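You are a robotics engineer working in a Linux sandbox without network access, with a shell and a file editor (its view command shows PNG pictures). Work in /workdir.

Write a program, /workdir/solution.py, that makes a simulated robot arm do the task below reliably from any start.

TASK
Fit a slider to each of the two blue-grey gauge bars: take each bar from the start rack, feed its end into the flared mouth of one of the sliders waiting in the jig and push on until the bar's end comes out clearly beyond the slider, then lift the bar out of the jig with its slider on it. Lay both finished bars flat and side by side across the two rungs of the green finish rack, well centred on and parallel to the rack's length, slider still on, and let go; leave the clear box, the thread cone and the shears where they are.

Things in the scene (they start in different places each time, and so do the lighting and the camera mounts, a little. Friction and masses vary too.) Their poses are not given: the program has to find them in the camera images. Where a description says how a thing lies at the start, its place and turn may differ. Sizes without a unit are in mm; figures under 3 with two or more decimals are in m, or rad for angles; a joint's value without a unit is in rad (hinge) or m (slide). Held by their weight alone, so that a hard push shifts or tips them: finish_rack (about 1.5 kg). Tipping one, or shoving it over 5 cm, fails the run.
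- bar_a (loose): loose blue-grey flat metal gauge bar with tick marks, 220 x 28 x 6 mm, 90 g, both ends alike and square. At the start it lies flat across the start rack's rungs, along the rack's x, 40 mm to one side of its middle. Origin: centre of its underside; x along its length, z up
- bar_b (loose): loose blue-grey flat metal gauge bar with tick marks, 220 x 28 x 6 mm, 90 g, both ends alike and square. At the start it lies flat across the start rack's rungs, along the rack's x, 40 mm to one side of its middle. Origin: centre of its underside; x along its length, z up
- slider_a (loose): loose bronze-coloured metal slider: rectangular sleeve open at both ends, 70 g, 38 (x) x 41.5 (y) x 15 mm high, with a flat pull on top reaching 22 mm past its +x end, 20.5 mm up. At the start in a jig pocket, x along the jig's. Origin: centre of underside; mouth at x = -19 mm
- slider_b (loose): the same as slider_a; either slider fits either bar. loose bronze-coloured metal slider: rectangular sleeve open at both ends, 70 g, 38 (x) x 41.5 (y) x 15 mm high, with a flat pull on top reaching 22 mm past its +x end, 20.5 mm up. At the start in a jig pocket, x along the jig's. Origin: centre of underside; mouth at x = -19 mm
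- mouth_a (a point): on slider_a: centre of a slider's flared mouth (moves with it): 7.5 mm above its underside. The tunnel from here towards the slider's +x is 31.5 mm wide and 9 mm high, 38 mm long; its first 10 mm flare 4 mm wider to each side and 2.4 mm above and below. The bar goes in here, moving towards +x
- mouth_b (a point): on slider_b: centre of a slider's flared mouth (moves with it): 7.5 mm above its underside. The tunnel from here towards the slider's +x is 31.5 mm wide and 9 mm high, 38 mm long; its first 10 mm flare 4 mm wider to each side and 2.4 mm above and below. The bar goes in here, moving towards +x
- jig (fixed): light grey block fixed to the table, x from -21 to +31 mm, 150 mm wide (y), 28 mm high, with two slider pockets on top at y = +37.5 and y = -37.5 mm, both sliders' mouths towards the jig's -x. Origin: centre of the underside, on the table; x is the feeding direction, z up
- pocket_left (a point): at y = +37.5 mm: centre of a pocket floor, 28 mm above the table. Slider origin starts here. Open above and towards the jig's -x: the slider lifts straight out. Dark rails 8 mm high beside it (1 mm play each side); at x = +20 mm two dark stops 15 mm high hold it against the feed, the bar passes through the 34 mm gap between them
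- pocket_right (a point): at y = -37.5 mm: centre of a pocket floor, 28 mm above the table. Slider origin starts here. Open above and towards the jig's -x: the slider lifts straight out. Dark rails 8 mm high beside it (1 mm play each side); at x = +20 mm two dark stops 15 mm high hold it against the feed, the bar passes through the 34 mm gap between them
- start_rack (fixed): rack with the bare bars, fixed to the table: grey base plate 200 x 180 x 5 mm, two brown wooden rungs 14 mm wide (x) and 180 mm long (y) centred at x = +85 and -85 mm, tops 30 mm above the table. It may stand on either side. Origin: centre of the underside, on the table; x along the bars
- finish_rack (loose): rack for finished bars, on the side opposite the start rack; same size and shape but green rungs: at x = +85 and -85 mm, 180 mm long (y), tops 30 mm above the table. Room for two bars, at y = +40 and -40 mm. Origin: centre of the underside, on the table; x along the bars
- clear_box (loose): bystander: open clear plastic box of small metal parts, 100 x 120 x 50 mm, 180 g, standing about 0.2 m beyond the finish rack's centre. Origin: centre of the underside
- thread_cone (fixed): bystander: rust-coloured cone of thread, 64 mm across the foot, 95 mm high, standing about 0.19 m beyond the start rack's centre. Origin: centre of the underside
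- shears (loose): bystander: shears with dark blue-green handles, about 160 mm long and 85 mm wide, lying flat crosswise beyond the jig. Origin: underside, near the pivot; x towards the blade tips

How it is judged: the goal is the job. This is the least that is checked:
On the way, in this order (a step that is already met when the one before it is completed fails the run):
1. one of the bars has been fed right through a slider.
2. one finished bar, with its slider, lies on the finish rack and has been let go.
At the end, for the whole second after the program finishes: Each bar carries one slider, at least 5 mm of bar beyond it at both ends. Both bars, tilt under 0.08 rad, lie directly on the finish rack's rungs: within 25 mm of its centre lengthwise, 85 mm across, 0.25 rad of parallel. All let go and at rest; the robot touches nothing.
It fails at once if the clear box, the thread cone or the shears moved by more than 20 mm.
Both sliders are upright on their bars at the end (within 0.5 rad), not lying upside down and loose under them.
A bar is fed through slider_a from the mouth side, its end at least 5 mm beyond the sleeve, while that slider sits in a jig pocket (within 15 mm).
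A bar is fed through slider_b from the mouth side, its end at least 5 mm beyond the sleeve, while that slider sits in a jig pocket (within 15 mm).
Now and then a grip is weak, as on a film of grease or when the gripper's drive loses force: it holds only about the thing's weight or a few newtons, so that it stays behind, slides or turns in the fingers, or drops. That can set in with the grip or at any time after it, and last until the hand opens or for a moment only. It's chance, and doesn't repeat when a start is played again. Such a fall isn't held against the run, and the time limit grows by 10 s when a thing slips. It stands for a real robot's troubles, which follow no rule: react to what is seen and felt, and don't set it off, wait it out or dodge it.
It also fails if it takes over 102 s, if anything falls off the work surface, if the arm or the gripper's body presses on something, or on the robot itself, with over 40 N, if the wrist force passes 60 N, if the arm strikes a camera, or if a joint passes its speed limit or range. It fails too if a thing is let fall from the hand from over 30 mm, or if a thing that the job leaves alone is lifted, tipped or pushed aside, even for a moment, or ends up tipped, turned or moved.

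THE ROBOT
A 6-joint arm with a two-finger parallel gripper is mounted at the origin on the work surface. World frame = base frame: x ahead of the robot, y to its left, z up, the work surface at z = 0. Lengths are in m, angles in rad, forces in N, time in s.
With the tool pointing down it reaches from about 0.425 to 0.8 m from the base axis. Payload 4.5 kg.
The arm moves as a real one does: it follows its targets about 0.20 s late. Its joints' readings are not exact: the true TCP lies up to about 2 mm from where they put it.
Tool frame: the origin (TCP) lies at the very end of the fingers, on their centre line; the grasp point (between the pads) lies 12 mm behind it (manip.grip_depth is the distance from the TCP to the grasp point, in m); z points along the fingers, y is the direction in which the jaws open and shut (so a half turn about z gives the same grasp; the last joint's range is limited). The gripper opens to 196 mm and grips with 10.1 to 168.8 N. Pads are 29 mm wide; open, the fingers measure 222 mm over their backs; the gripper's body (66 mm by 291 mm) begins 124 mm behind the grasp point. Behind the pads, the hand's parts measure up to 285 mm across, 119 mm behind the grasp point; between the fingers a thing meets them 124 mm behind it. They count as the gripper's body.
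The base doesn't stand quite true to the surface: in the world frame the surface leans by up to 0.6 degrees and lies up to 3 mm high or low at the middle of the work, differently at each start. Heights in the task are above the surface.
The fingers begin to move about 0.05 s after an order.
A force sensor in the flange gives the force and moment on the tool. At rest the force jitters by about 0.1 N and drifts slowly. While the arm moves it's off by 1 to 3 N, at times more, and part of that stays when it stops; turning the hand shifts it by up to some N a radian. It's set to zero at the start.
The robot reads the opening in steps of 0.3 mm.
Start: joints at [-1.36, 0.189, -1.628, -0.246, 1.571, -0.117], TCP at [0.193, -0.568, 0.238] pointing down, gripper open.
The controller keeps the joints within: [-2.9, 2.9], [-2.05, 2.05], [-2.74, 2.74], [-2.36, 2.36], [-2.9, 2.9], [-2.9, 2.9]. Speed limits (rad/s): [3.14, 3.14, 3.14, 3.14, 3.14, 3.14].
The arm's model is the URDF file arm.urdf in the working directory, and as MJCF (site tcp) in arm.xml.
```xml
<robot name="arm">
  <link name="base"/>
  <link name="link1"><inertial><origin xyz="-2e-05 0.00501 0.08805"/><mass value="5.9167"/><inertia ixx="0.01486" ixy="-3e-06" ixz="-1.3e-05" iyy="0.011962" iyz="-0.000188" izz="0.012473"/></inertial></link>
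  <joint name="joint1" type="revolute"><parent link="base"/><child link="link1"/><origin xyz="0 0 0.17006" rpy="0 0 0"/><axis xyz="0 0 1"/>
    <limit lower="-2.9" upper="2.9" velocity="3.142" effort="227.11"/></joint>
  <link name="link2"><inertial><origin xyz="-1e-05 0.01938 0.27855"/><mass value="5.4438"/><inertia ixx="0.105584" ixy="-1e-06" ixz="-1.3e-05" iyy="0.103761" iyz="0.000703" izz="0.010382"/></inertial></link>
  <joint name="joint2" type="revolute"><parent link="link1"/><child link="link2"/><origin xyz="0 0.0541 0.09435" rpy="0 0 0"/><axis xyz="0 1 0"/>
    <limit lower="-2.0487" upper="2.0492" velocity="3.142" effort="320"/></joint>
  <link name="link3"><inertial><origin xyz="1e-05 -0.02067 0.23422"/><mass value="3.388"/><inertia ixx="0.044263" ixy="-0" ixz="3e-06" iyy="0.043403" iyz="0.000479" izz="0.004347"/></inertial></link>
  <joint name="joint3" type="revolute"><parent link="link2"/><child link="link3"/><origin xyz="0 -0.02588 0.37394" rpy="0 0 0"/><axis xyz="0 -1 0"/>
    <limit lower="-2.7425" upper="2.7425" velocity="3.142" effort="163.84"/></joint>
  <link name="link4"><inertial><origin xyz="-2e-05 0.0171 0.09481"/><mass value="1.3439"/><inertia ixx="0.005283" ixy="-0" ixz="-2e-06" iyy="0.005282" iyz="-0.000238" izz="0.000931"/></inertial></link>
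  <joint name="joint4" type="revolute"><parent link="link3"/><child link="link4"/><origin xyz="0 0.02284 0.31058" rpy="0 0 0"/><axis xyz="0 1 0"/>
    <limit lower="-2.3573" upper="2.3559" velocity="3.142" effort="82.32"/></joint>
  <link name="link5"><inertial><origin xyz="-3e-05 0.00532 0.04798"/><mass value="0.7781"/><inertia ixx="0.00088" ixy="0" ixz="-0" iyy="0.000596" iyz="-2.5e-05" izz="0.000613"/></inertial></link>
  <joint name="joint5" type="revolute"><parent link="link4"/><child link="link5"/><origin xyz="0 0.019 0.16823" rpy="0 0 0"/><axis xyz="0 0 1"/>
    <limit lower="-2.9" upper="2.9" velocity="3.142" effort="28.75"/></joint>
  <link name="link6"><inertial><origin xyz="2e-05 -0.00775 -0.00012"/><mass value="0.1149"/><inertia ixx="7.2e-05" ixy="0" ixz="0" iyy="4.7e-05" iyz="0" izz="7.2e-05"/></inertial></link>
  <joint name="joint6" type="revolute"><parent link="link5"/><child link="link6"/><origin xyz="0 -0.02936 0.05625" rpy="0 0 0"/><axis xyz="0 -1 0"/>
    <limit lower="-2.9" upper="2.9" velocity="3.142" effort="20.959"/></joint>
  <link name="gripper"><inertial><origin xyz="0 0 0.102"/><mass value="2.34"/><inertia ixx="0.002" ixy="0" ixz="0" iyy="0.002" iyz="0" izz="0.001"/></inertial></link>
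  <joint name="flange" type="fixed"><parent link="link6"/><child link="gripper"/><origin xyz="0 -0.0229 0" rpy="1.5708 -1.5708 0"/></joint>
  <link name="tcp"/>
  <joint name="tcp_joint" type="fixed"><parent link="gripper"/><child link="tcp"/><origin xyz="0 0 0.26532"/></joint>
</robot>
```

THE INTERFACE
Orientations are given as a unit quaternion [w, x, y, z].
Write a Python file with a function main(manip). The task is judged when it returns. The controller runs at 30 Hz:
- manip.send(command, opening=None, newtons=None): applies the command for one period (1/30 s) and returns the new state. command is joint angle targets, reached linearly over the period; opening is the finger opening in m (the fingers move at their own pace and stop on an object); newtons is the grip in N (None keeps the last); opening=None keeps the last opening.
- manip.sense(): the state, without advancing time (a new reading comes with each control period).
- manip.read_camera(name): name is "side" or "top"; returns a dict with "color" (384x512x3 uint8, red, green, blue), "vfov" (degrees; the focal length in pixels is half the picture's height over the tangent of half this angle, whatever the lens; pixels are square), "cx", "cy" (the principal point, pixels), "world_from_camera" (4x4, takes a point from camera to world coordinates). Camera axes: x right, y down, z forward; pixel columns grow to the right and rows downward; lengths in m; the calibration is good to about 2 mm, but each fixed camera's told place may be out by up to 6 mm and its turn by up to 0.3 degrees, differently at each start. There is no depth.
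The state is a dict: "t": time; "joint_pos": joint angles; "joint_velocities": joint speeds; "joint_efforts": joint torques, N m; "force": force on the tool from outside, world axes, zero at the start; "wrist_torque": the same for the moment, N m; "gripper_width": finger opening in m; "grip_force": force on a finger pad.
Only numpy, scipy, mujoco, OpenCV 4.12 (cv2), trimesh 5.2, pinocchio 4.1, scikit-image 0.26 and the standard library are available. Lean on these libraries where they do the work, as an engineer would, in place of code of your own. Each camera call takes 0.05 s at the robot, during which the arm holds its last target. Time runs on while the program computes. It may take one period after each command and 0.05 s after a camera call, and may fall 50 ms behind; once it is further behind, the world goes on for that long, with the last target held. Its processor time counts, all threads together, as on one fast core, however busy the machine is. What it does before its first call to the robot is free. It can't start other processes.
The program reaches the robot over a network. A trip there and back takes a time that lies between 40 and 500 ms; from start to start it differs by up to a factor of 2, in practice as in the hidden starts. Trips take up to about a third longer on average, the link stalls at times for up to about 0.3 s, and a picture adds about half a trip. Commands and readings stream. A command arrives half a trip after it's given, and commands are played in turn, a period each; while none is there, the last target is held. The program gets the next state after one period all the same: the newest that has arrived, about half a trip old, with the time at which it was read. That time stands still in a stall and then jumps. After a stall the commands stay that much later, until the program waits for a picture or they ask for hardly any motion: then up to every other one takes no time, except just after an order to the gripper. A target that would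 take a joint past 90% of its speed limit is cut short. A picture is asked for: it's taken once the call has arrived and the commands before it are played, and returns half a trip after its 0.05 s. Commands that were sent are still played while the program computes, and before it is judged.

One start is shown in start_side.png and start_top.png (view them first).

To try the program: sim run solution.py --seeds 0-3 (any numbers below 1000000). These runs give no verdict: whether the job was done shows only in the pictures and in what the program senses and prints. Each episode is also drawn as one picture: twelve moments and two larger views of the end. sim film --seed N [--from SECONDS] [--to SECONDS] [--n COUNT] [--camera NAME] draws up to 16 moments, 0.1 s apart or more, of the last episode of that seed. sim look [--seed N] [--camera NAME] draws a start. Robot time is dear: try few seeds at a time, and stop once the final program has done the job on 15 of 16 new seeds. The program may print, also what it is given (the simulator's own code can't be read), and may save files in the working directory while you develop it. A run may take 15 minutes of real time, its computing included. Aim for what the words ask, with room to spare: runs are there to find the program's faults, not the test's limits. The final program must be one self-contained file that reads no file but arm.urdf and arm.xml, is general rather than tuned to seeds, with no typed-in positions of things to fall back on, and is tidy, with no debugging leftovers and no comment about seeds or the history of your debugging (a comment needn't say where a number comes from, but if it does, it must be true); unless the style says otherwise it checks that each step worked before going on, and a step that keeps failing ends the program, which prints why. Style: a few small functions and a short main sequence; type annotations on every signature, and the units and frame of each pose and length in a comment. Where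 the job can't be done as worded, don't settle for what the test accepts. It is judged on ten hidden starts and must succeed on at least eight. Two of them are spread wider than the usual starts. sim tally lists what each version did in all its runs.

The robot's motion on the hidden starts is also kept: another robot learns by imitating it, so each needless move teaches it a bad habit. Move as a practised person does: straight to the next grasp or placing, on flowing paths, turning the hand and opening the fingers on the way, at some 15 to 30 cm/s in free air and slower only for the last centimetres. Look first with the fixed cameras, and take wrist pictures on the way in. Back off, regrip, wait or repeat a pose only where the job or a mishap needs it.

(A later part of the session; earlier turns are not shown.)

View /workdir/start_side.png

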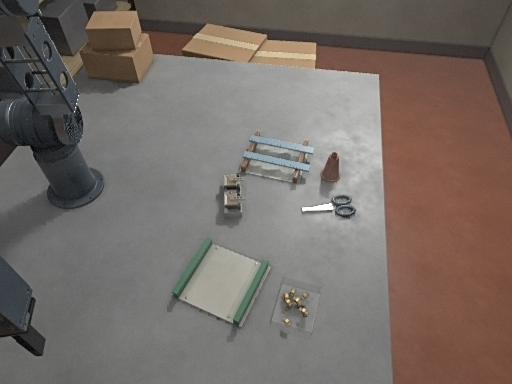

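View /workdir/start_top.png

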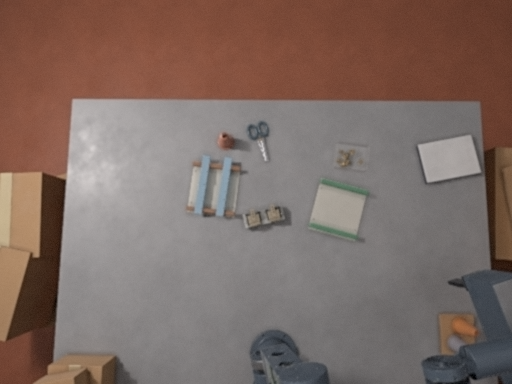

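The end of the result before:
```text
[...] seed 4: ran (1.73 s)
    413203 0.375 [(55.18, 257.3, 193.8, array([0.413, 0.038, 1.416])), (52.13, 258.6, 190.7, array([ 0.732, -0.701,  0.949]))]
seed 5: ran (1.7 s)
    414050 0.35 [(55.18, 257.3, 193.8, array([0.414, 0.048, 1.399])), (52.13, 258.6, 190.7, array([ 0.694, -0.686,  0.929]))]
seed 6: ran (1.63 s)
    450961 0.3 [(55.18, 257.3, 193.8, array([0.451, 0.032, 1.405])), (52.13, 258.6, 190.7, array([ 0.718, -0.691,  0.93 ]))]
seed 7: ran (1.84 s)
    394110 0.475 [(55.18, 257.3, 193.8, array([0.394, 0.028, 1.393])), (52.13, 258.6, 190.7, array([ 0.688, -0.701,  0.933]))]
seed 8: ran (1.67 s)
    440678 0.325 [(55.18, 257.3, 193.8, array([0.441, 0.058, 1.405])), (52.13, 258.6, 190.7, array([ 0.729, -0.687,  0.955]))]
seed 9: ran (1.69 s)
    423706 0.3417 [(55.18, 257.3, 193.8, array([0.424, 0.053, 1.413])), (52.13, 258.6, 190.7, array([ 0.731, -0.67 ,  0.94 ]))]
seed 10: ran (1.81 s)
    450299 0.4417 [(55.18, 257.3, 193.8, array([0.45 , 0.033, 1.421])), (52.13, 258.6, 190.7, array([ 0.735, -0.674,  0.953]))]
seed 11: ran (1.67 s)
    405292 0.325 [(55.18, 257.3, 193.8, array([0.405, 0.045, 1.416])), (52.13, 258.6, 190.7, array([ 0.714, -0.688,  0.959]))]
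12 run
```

```bash
cd /workdir; cat > dev/common.py <<'E'
import re,pickle,numpy as np,cv2
tags=re.findall(r'^\s+(\d{6}) ',open('/workdir/data/cap.log').read(),re.M)
caps=[pickle.load(open(f'/workdir/data/s_{t}.pkl','rb')) for t in tags]
def proj(c,P):
    T=c['world_from_camera']; f=192/np.tan(np.radians(c['vfov'])/2)
    p=(np.asarray(P)-T[:3,3])@T[:3,:3]
    return np.stack([f*p[...,0]/p[...,2]+c['cx'],f*p[...,1]/p[...,2]+c['cy']],-1)
def rect(c,z,x0,x1,y0,y1,res):
    X,Y=np.meshgrid(np.arange(x1,x0,-res),np.arange(y1,y0,-res),indexing='ij')
    uv=proj(c,np.stack([X,Y,np.full_like(X,z)],-1)).astype(np.float32)
    return cv2.remap(c['color'],uv[...,0],uv[...,1],cv2.INTER_CUBIC)
E
cat > dev/dist.py <<'E'
from common import *
from scipy.ndimage import map_coordinates
# straightness of table edges
for i in (0,1,2,5):
  for n in ('top','side'):
    im=caps[i][n]['color'].astype(float); r=(im[...,0]-im[...,2])/im.sum(2)
    if n=='top':
        us=np.arange(90,460,4); pts=[]
        for u in us:
            col=cv2.GaussianBlur(r,(5,1),0)[80:118,u]; hi=col[:5].mean(); lo=col[-4:].mean()
            pts.append(80+((col-lo)/(hi-lo)).clip(-.2,1.2)[:].sum())
            k=np.argmin(np.diff(col)); a,b=col[k-4],col[k+5] if k+5<len(col) else col[-1]
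            pts[-1]=80+k-4+((col[k-4:k+6]-b)/(a-b)).sum()
    else:
        us=np.arange(100,380,4); pts=[]
        for u in us:
            col=cv2.GaussianBlur(r,(1,5),0)[u,360:420]; k=np.argmax(np.diff(col)); a,b=col[k-4],col[k+5]
            pts.append(360+k-4+((col[k-4:k+6]-b)/(a-b)).sum())
    p=np.polyfit(us-us.mean(),pts,2); print(i,n,'sag px',p[0]*((us[-1]-us[0])/2)**2,'rms',np.std(np.polyval(p,us-us.mean())-pts), p[2])
rows=[]
for i in (0,1,7):
    rows.append(np.hstack([rect(caps[i][n],.036,.35,.85,-.5,.5,.001) for n in ('top','side')]))
cv2.imwrite('/workdir/pics/z.png',np.vstack(rows)[...,::-1])
E
cd dev; python dist.py
```

View /workdir/pics/z.png

```text
0 top sag px 0.14677055888701324 rms 0.12557237104485058 100.50592512233894
0 side sag px 0.1993844637242636 rms 0.12629051598055943 384.51417343703116
1 top sag px -0.1327609452252483 rms 0.1664804976797112 103.92882693432165
1 side sag px -0.3121321658434995 rms 0.6722064869005328 386.95774288591696
2 top sag px -0.08971717199519272 rms 0.09594502915952026 103.17681912498055
2 side sag px 0.29844328438611123 rms 0.07607089247720551 381.0410220120482
5 top sag px -0.11116338125266585 rms 0.1088838735083705 100.18888003069017
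5 side sag px 0.1943163728645692 rms 0.14497927144477585 389.49336404420274
```

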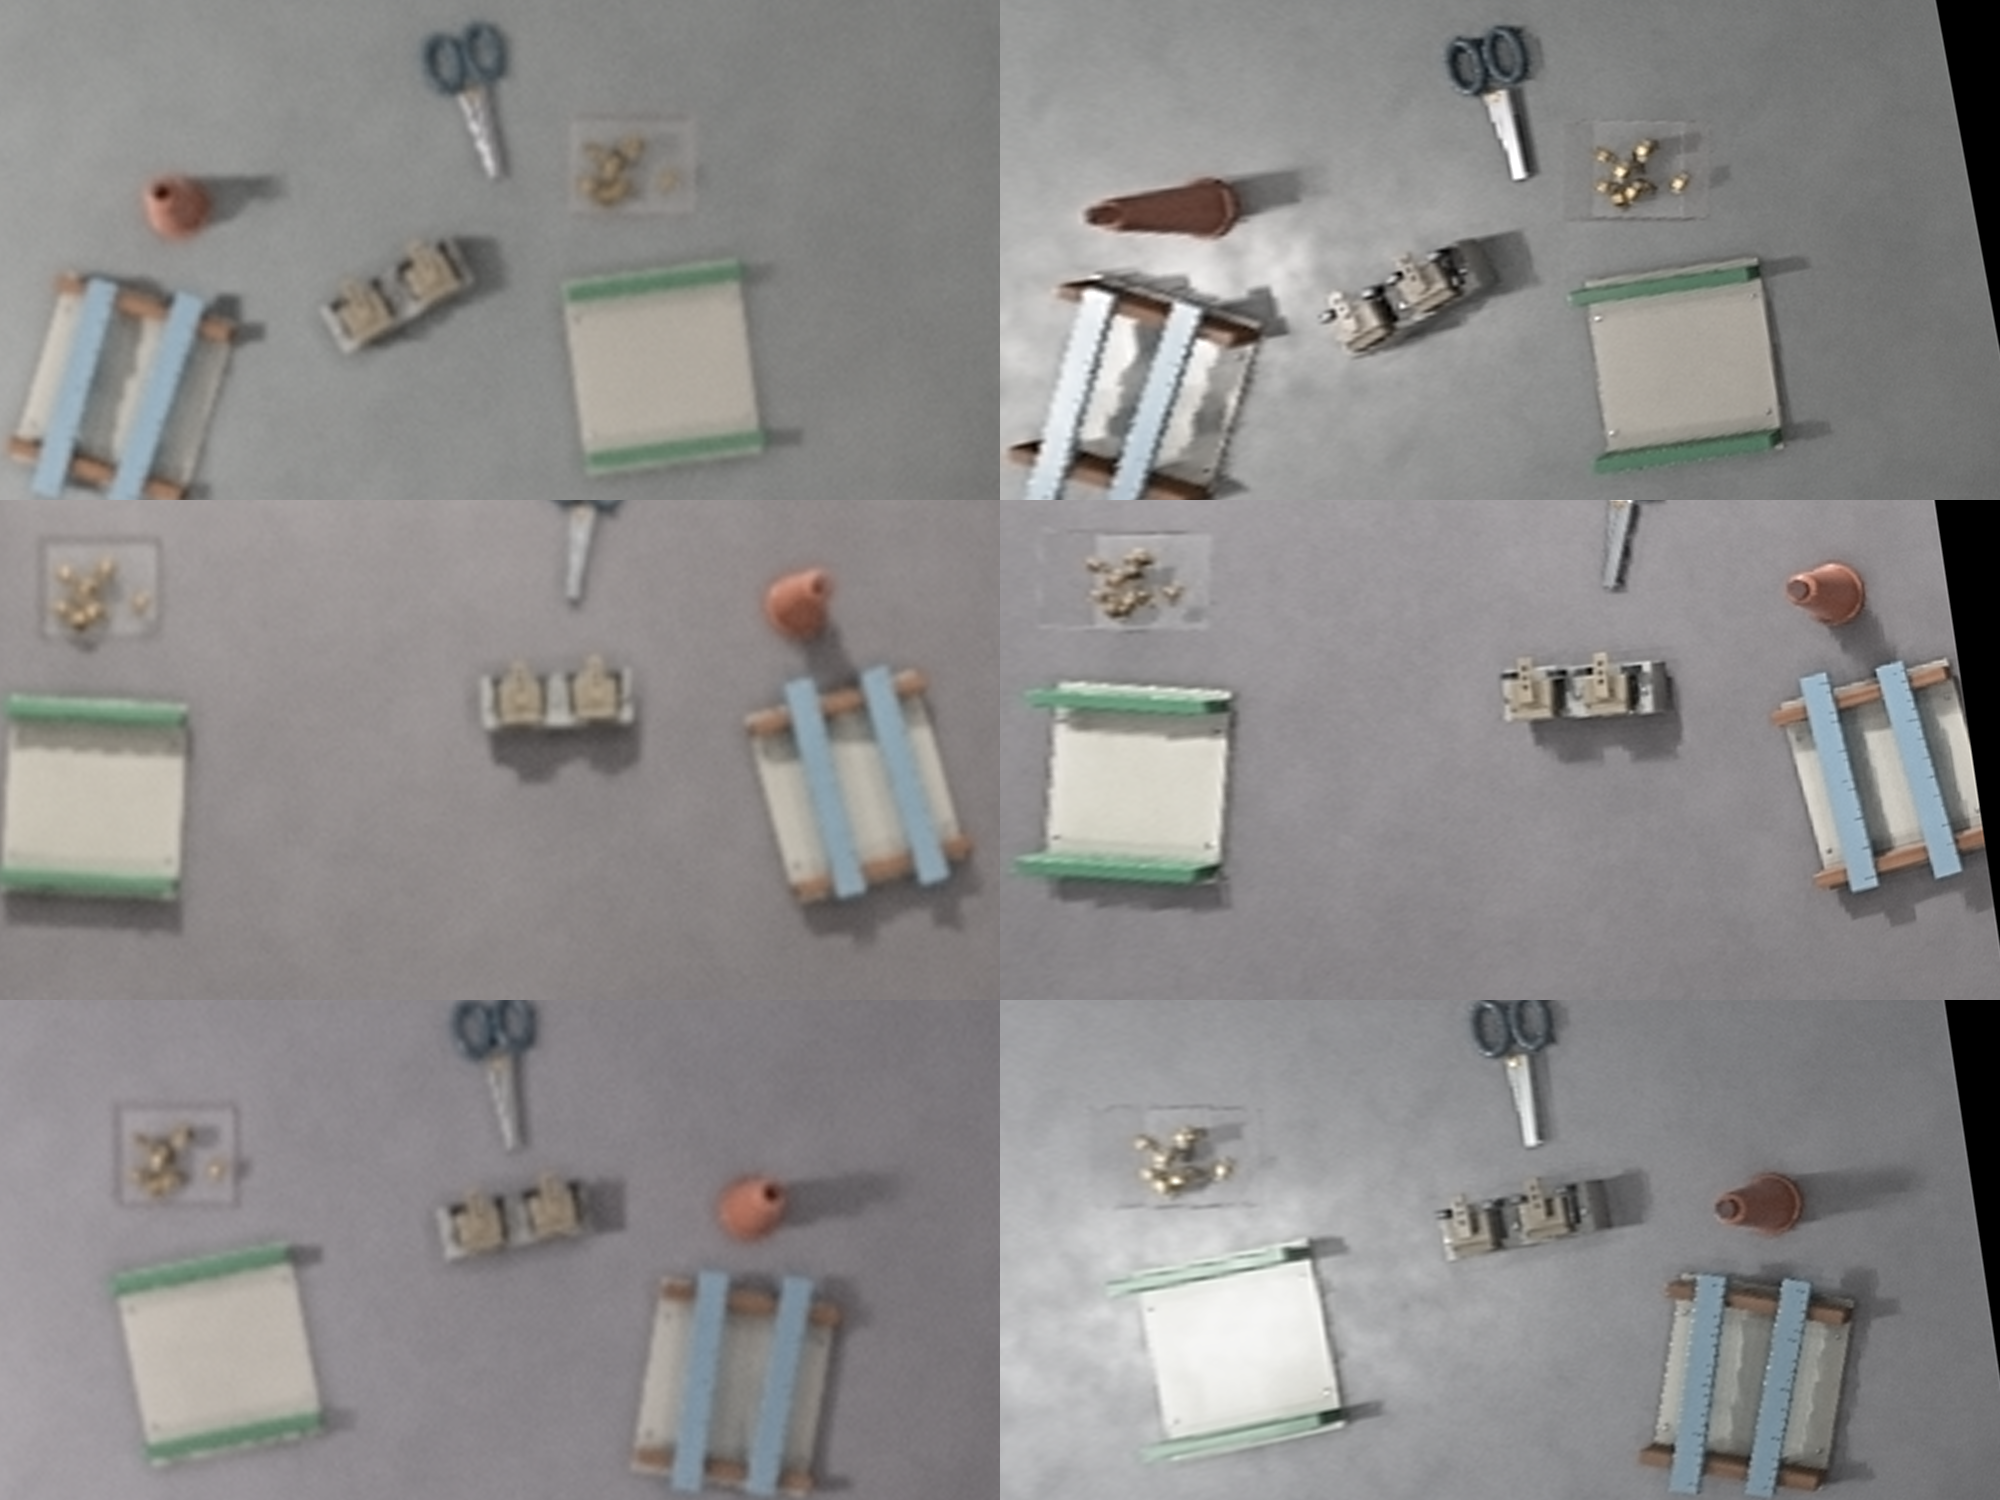

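```bash
cd /workdir/dev; cat > zoom.py <<'E'
from common import *
tiles=[];ch=[]
for i,cp in enumerate(caps):
    im=rect(cp['top'],.036,.3,.9,-.55,.55,.002).astype(np.float32)
    im=im/np.median(im.reshape(-1,3),0)
    L=np.log(im+.02)
    a=(L[...,0]-L[...,2]); g=L[...,1]-.5*(L[...,0]+L[...,2])
    ch.append(np.stack([128+a*300,128+g*400,128-a*300],-1).clip(0,255).astype(np.uint8))
cv2.imwrite('/workdir/pics/z2.png',np.vstack([np.hstack(ch[r*3:r*3+3]) for r in range(4)])[...,::-1])
c={1:(279,235),2:(232,234),3:(241,188),5:(258,251),7:(280,215),8:(260,236)}
for i,(u,v) in c.items():
    tiles.append(cv2.resize(caps[i]['side']['color'][v-32:v+32,u-26:u+26],None,fx=12,fy=12,interpolation=cv2.INTER_CUBIC))
cv2.imwrite('/workdir/pics/z.png',np.vstack([np.hstack(tiles[:3]),np.hstack(tiles[3:])])[...,::-1])
E
python zoom.py
```

View /workdir/pics/z.png

View /workdir/pics/z2.png

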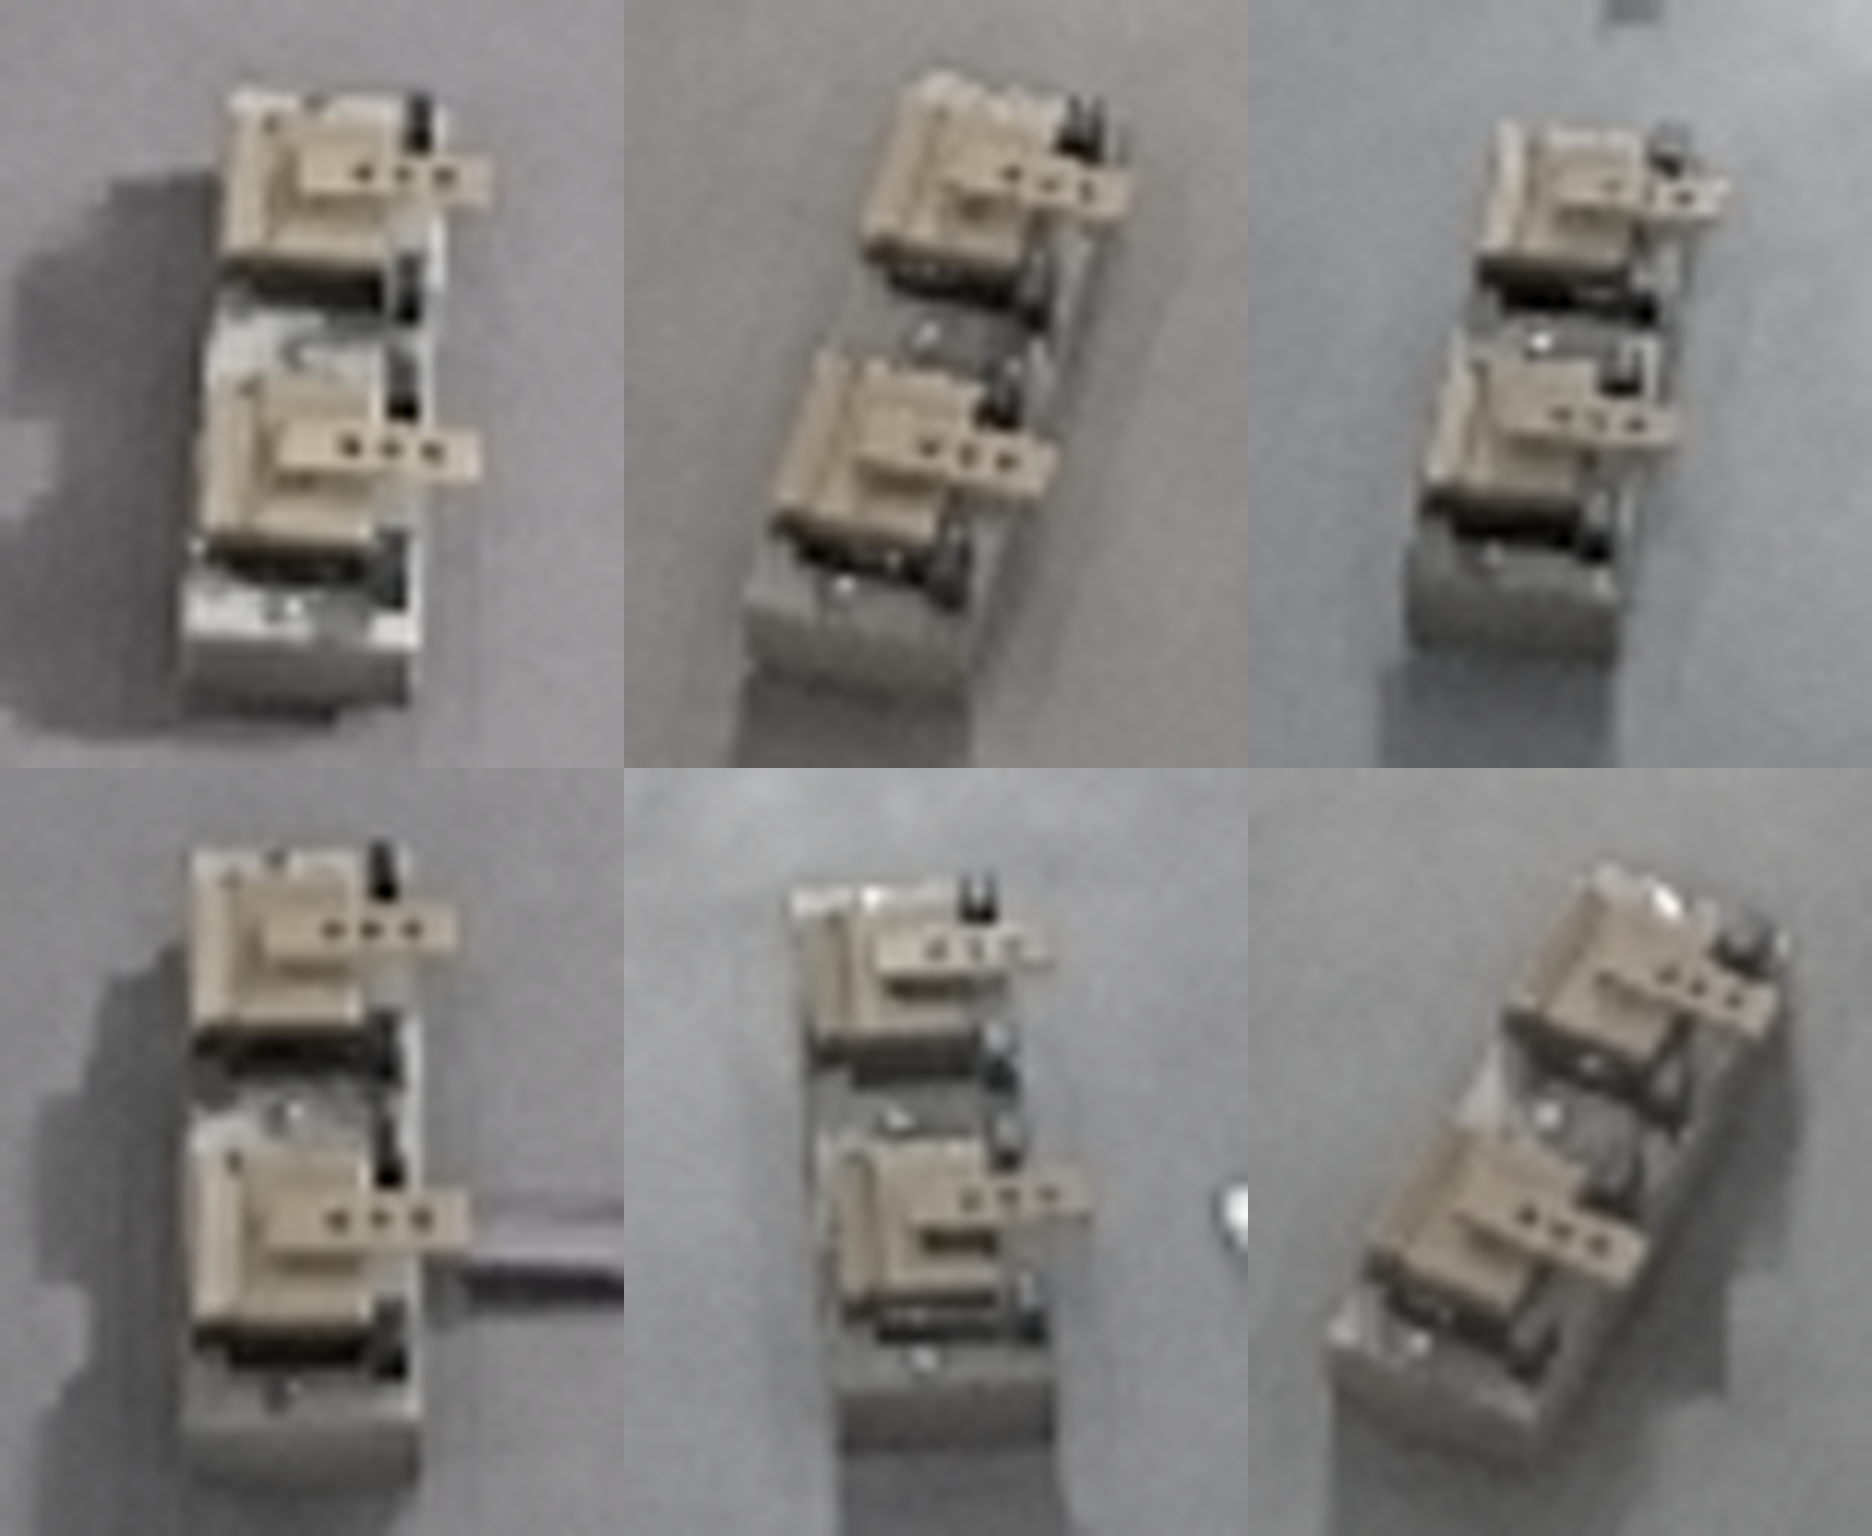

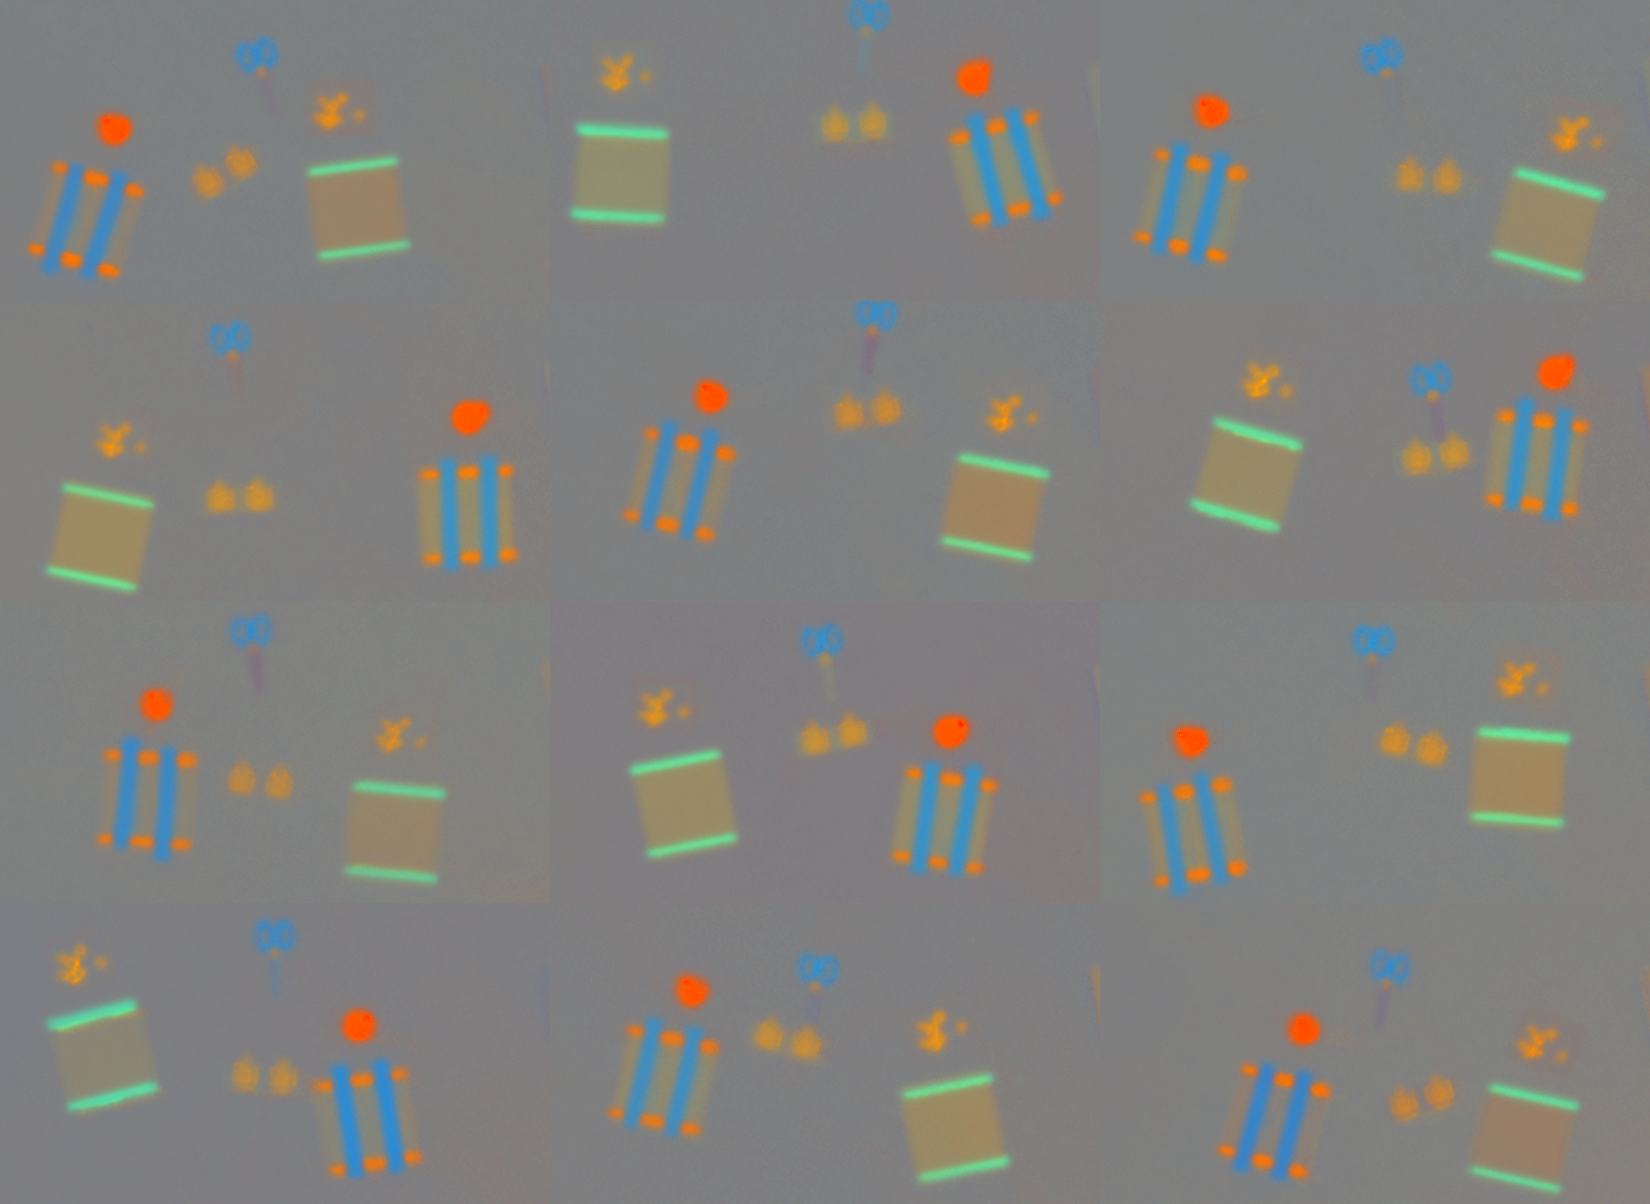

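```bash
cd /workdir/dev; cat > reach.py <<'E'
import mujoco,numpy as np
from scipy.spatial.transform import Rotation as R
m=mujoco.MjModel.from_xml_path('../arm.xml'); d=mujoco.MjData(m)
def fk(q):
    d.qpos[:]=q; mujoco.mj_kinematics(m,d); mujoco.mj_comPos(m,d); return d.site_xpos[0].copy(), d.site_xmat[0].reshape(3,3).copy()
q0=np.array([-1.36, 0.189, -1.628, -0.246, 1.571, -0.117]); p,Rm=fk(q0); print(p,Rm.round(3))
def ik(p,Rt,q):
    q=q.copy()
    for i in range(100):
        pp,RR=fk(q); J=np.zeros((6,6)); mujoco.mj_jacSite(m,d,J[:3],J[3:],0)
        e=np.r_[p-pp,R.from_matrix(Rt@RR.T).as_rotvec()]
        q+=np.clip(np.linalg.solve(J.T@J+1e-6*np.eye(6),J.T@e),-.2,.2)
    return q,np.linalg.norm(e)
for yaw in (0,np.pi):
  Rt=R.from_euler('z',yaw).as_matrix()@np.diag([1,-1,-1.])
  q=q0.copy(); q[0]=0; q[5]=1.5 if yaw else -1.5
  for r in (.85,.8,.7,.6,.5,.45,.4,.35,.3,.25):
    q,e=ik(np.array([r,0,.024]),Rt,q); print(yaw,r,q.round(2),round(e,5),d.xpos[3:7].round(2).tolist())
E
python reach.py
```

```text
[ 0.19325541 -0.56802107  0.23836963] [[ 0.322 -0.947  0.   ]
 [-0.947 -0.322  0.   ]
 [-0.    -0.    -1.   ]]
0 0.85 [-0.08  1.07 -0.83 -0.33  1.57 -0.08] 0.0 [[0.33, 0.0, 0.44], [0.62, -0.0, 0.34], [0.79, 0.0, 0.34], [0.85, 0.0, 0.31]]
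0 0.8 [-0.09  0.93 -1.14 -0.49  1.57 -0.09] 0.0 [[0.3, 0.0, 0.49], [0.57, 0.0, 0.34], [0.74, 0.0, 0.34], [0.8, 0.0, 0.31]]
0 0.7 [-0.1   0.7  -1.6  -0.73  1.57 -0.1 ] 0.0 [[0.24, 0.0, 0.55], [0.47, 0.0, 0.34], [0.64, 0.01, 0.34], [0.7, 0.0, 0.31]]
0 0.6 [-0.12  0.52 -1.98 -0.93  1.57 -0.12] 0.0 [[0.19, 0.01, 0.59], [0.37, 0.01, 0.34], [0.54, 0.01, 0.34], [0.6, 0.0, 0.31]]
0 0.5 [-0.14  0.34 -2.31 -1.09  1.57 -0.14] 0.0 [[0.13, 0.01, 0.62], [0.28, 0.01, 0.34], [0.44, 0.01, 0.34], [0.5, 0.0, 0.31]]
0 0.45 [-0.16  0.26 -2.47 -1.16  1.57 -0.16] 0.0 [[0.1, 0.01, 0.63], [0.23, 0.02, 0.34], [0.39, 0.01, 0.34], [0.45, 0.0, 0.31]]
0 0.4 [-0.18  0.17 -2.62 -1.22  1.57 -0.18] 0.0 [[0.07, 0.02, 0.63], [0.18, 0.02, 0.34], [0.34, 0.01, 0.34], [0.4, 0.0, 0.31]]
0 0.35 [-0.2   0.07 -2.77 -1.26  1.57 -0.2 ] 0.0 [[0.03, 0.02, 0.64], [0.13, 0.03, 0.34], [0.29, 0.01, 0.34], [0.35, 0.0, 0.31]]
0 0.3 [-0.24 -0.07 -2.91 -1.26  1.57 -0.24] 0.0 [[-0.02, 0.03, 0.64], [0.08, 0.03, 0.34], [0.25, 0.01, 0.34], [0.3, 0.0, 0.31]]
0 0.25 [-0.28 -0.37 -3.   -1.06  1.57 -0.28] 0.0 [[-0.12, 0.07, 0.61], [0.03, 0.04, 0.34], [0.2, 0.02, 0.34], [0.25, 0.0, 0.31]]
3.141592653589793 0.85 [-0.08  1.07 -0.83 -0.33  1.57  3.06] 0.0 [[0.33, 0.0, 0.44], [0.62, -0.0, 0.34], [0.79, 0.0, 0.34], [0.85, -0.0, 0.31]]
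3.141592653589793 0.8 [-0.09  0.93 -1.14 -0.49  1.57  3.05] 0.0 [[0.3, 0.0, 0.49], [0.57, 0.0, 0.34], [0.74, 0.0, 0.34], [0.8, -0.0, 0.31]]
3.141592653589793 0.7 [-0.1   0.7  -1.6  -0.73  1.57  3.04] 0.0 [[0.24, 0.0, 0.55], [0.47, 0.0, 0.34], [0.64, 0.01, 0.34], [0.7, -0.0, 0.31]]
3.141592653589793 0.6 [-0.12  0.52 -1.98 -0.93  1.57  3.02] 0.0 [[0.19, 0.01, 0.59], [0.37, 0.01, 0.34], [0.54, 0.01, 0.34], [0.6, -0.0, 0.31]]
3.141592653589793 0.5 [-0.14  0.34 -2.31 -1.09  1.57  3.  ] 0.0 [[0.13, 0.01, 0.62], [0.28, 0.01, 0.34], [0.44, 0.01, 0.34], [0.5, -0.0, 0.31]]
3.141592653589793 0.45 [-0.16  0.26 -2.47 -1.16  1.57  2.99] 0.0 [[0.1, 0.01, 0.63], [0.23, 0.02, 0.34], [0.39, 0.01, 0.34], [0.45, -0.0, 0.31]]
3.141592653589793 0.4 [-0.18  0.17 -2.62 -1.22  1.57  2.97] 0.0 [[0.07, 0.02, 0.63], [0.18, 0.02, 0.34], [0.34, 0.01, 0.34], [0.4, -0.0, 0.31]]
3.141592653589793 0.35 [-0.2   0.07 -2.77 -1.26  1.57  2.94] 0.0 [[0.03, 0.02, 0.64], [0.13, 0.03, 0.34], [0.29, 0.01, 0.34], [0.35, -0.0, 0.31]]
3.141592653589793 0.3 [-0.24 -0.07 -2.91 -1.26  1.57  2.91] 0.0 [[-0.02, 0.03, 0.64], [0.08, 0.03, 0.34], [0.25, 0.01, 0.34], [0.3, -0.0, 0.31]]
3.141592653589793 0.25 [-0.28 -0.37 -3.   -1.06  1.57  2.86] 0.0 [[-0.12, 0.07, 0.61], [0.03, 0.04, 0.34], [0.2, 0.02, 0.34], [0.25, -0.0, 0.31]]
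```

```bash
cd /workdir/dev; cat > vis.py <<'E'
import cv2, numpy as np, itertools, time
from scipy.spatial.transform import Rotation
BAR=np.array([.22,.028,.006])
def frame(x,y,z,yaw,pitch=0.):
    T=np.eye(4); T[:3,:3]=Rotation.from_euler('ZY',[yaw,pitch]).as_matrix(); T[:3,3]=x,y,z; return T
def apply(T,P): return np.asarray(P)@T[:3,:3].T+T[:3,3]
GRID=np.stack(np.meshgrid(np.arange(.2,.95,.002),np.arange(-.62,.62,.002),indexing='ij'),-1)
class View:
    def __init__(s,c):
        s.T=c['world_from_camera']; s.f=c['color'].shape[0]/2/np.tan(np.radians(c['vfov'])/2); s.c=np.array([c['cx'],c['cy']])
        rgb=c['color'].astype(np.float32)
        s.rgb=rgb
        tab=s.plan(rgb,0,8).reshape(-1,3); tab=tab[tab.min(1)>0]
        lum=tab.mean(1,keepdims=True)
        rgb=rgb/(np.median(tab/lum,0)*np.median(lum))
        s.rgb=rgb; s.lum=rgb.mean(2); s.warm=rgb[...,0]-rgb[...,2]; s.green=rgb[...,1]-(rgb[...,0]+rgb[...,2])/2
    def project(s,P):
        p=(np.asarray(P)-s.T[:3,3])@s.T[:3,:3]; return s.f*p[...,:2]/p[...,2:]+s.c
    def plan(s,im,z,step=1):
        g=GRID[::step,::step]; uv=s.project(np.dstack([g,np.full(g.shape[:2],z)])).astype(np.float32)
        return cv2.remap(im,uv,None,cv2.INTER_LINEAR)
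def blobs(mask,minarea):
    n,lab,st,_=cv2.connectedComponentsWithStats(mask.astype(np.uint8))
    return [GRID[lab==i] for i in range(1,n) if st[i,4]*4e-6>minarea]
def axis(p):
    w,v=np.linalg.eigh(np.cov(p.T)); return p.mean(0),np.arctan(v[1,1]/v[0,1]),np.sqrt(12*w[::-1])
def find_bars(v):
    w=v.plan(v.warm,.036); out=[]
    for p in blobs(w<-.13,.003):
        c,yaw,size=axis(p)
        if .19<size[0]<.25 and size[1]<.04: out.append((c,yaw,size))
    return out
def find_rack(v):
    g=v.plan(v.green/v.lum,.03); r=[axis(p) for p in blobs(g>.1,.001)]
    return r
def box(x0,x1,y0,y1,z0,z1): return np.array([(x,y,z) for z in (z0,z1) for x,y in ((x0,y0),(x1,y0),(x1,y1),(x0,y1))])*1e-3
def find_jig(v):
    w=v.plan(v.warm/v.lum,.043,2); best=(-1,)
    g=np.stack(np.meshgrid(*[np.arange(-22,23)*.004]*2,indexing='ij'),-1)
    for yaw in np.arange(-1.2,1.21,.1):
        l=g@frame(0,0,0,yaw)[:2,:2]; x,y=l[...,0],abs(abs(l[...,1])-.0375)
        t=((abs(x)<.019)&(y<.021)|(abs(x-.02)<.021)&(y<.006)).astype(np.float32)
        r=cv2.matchTemplate(w,cv2.GaussianBlur(t,(0,0),1),cv2.TM_CCOEFF_NORMED)
        i,j=np.unravel_index(r.argmax(),r.shape)
        if r[i,j]>best[0]: best=(r[i,j],*GRID[2*(i+22),2*(j+22)],yaw)
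    return best
if __name__=='__main__':
    from common import caps
    np.set_printoptions(precision=4,suppress=True)
    for c in caps:
        t=time.time(); v=View(c['top']); b=find_bars(v); r=find_rack(v); j=find_jig(v); dt=time.time()-t
        print(round(dt,3),np.array(j),np.array(find_jig(View(c['side']))))
        for x in b+r: print('    ',np.r_[x[0],x[1],x[2]])
E
OMP_NUM_THREADS=1 python vis.py
```

```text
0.154 [0.9068 0.552  0.1    0.5   ] [ 0.7611  0.372   0.356  -0.3   ]
     [ 0.4503  0.3429 -0.3227  0.2137  0.0269]
     [ 0.4607  0.4253 -0.2761  0.2137  0.0264]
     [ 0.4003 -0.1764 -1.4373  0.1742  0.0174]
     [ 0.5687 -0.1555 -1.4387  0.1731  0.019 ]
0.114 [ 0.9163  0.644  -0.06    0.1   ] [ 0.8641  0.656  -0.076   0.1   ]
     [ 0.565  -0.3235  0.2498  0.2144  0.0279]
     [ 0.5748 -0.4031  0.2879  0.2161  0.0278]
     [0.4693 0.419  1.5164 0.1767 0.025 ]
     [0.6378 0.4093 1.5117 0.177  0.0272]
0.105 [ 0.9158  0.54   -0.104  -0.1   ] [ 0.8357  0.544  -0.108  -0.1   ]
     [ 0.4842  0.3333 -0.2524  0.216   0.029 ]
     [ 0.5041  0.4108 -0.2144  0.2166  0.0293]
     [ 0.3702 -0.3269  1.3023  0.1797  0.02  ]
     [ 0.5339 -0.3711  1.3032  0.1794  0.0242]
0.109 [0.8981 0.504  0.072  0.1   ] [0.7741 0.508  0.056  0.1   ]
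     [ 0.4731 -0.3483  0.0342  0.2123  0.0222]
     [ 0.4813 -0.4276  0.0144  0.2113  0.0229]
     [0.3455 0.3694 1.367  0.1729 0.0211]
     [0.5107 0.3355 1.3682 0.1746 0.0204]
0.112 [ 0.8997  0.676  -0.084   0.1   ] [ 0.8921  0.676  -0.088   0.2   ]
     [ 0.5374  0.252  -0.2435  0.2141  0.0237]
     [ 0.554   0.3331 -0.2294  0.2122  0.0237]
     [ 0.4057 -0.3253  1.3706  0.1767  0.0195]
     [ 0.5716 -0.3597  1.3753  0.1776  0.0224]
0.098 [ 0.902  0.584 -0.12   0.1  ] [ 0.7794  0.588  -0.128   0.2   ]
     [ 0.5732 -0.3651 -0.1284  0.2136  0.0255]
     [ 0.5988 -0.288  -0.138   0.2122  0.0273]
     [0.4715 0.2808 1.2906 0.1763 0.0258]
     [0.6347 0.2347 1.2898 0.1743 0.0256]
0.106 [ 0.9139  0.536   0.032  -0.1   ] [ 0.7409  0.704   0.24   -0.1   ]
     [ 0.4938  0.2199 -0.07    0.2142  0.0274]
     [ 0.5194  0.298  -0.0963  0.2127  0.0283]
     [ 0.3566 -0.2342  1.4713  0.171   0.0183]
     [ 0.5257 -0.25    1.4759  0.1739  0.0211]
0.104 [ 0.9157  0.628  -0.016   0.2   ] [ 0.8958  0.624  -0.016   0.3   ]
     [ 0.4652 -0.2792 -0.181   0.2129  0.0247]
     [ 0.469  -0.2    -0.1322  0.2121  0.0251]
     [ 0.415   0.2661 -1.3792  0.1737  0.0221]
     [ 0.5807  0.3018 -1.3786  0.1775  0.0238]
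0.108 [ 0.8824  0.608  -0.076  -0.2   ] [ 0.8893  0.608  -0.08   -0.2   ]
     [0.4231 0.4062 0.1513 0.2169 0.0246]
     [0.4486 0.329  0.1951 0.2152 0.0243]
     [ 0.4664 -0.2847  1.4905  0.1767  0.02  ]
     [ 0.6354 -0.2996  1.4968  0.1771  0.0247]
0.104 [ 0.898  0.548  0.024 -0.1  ] [ 0.8788  0.54    0.02   -0.1   ]
     [ 0.4667 -0.1444  0.155   0.2168  0.0298]
     [ 0.477  -0.2257  0.1542  0.2141  0.0294]
     [ 0.514   0.3245 -1.3272  0.1729  0.0247]
     [ 0.677   0.3662 -1.323   0.1749  0.0275]
0.102 [ 0.8946  0.62    0.076  -0.2   ] [ 0.9041  0.62    0.088  -0.2   ]
     [ 0.5446  0.2838 -0.2289  0.2094  0.025 ]
     [ 0.562   0.3645 -0.2334  0.2126  0.0258]
     [ 0.3684 -0.281  -1.3712  0.1762  0.0222]
     [ 0.5339 -0.2467 -1.369   0.1753  0.0216]
0.115 [ 0.9103  0.504  -0.096   0.3   ] [ 0.9089  0.512  -0.096   0.4   ]
     [ 0.4569  0.1669 -0.2538  0.2124  0.0273]
     [ 0.4704  0.2424 -0.2715  0.2131  0.0274]
     [ 0.3476 -0.2832  1.351   0.1752  0.0169]
     [ 0.5132 -0.3192  1.3513  0.174   0.0196]
/workdir/dev/vis.py:38: RuntimeWarning: invalid value encountered in divide
  w=v.plan(v.warm/v.lum,.043,2); best=(-1,)
/workdir/dev/vis.py:34: RuntimeWarning: invalid value encountered in divide
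  g=v.plan(v.green/v.lum,.03); r=[axis(p) for p in blobs(g>.1,.001)]
```

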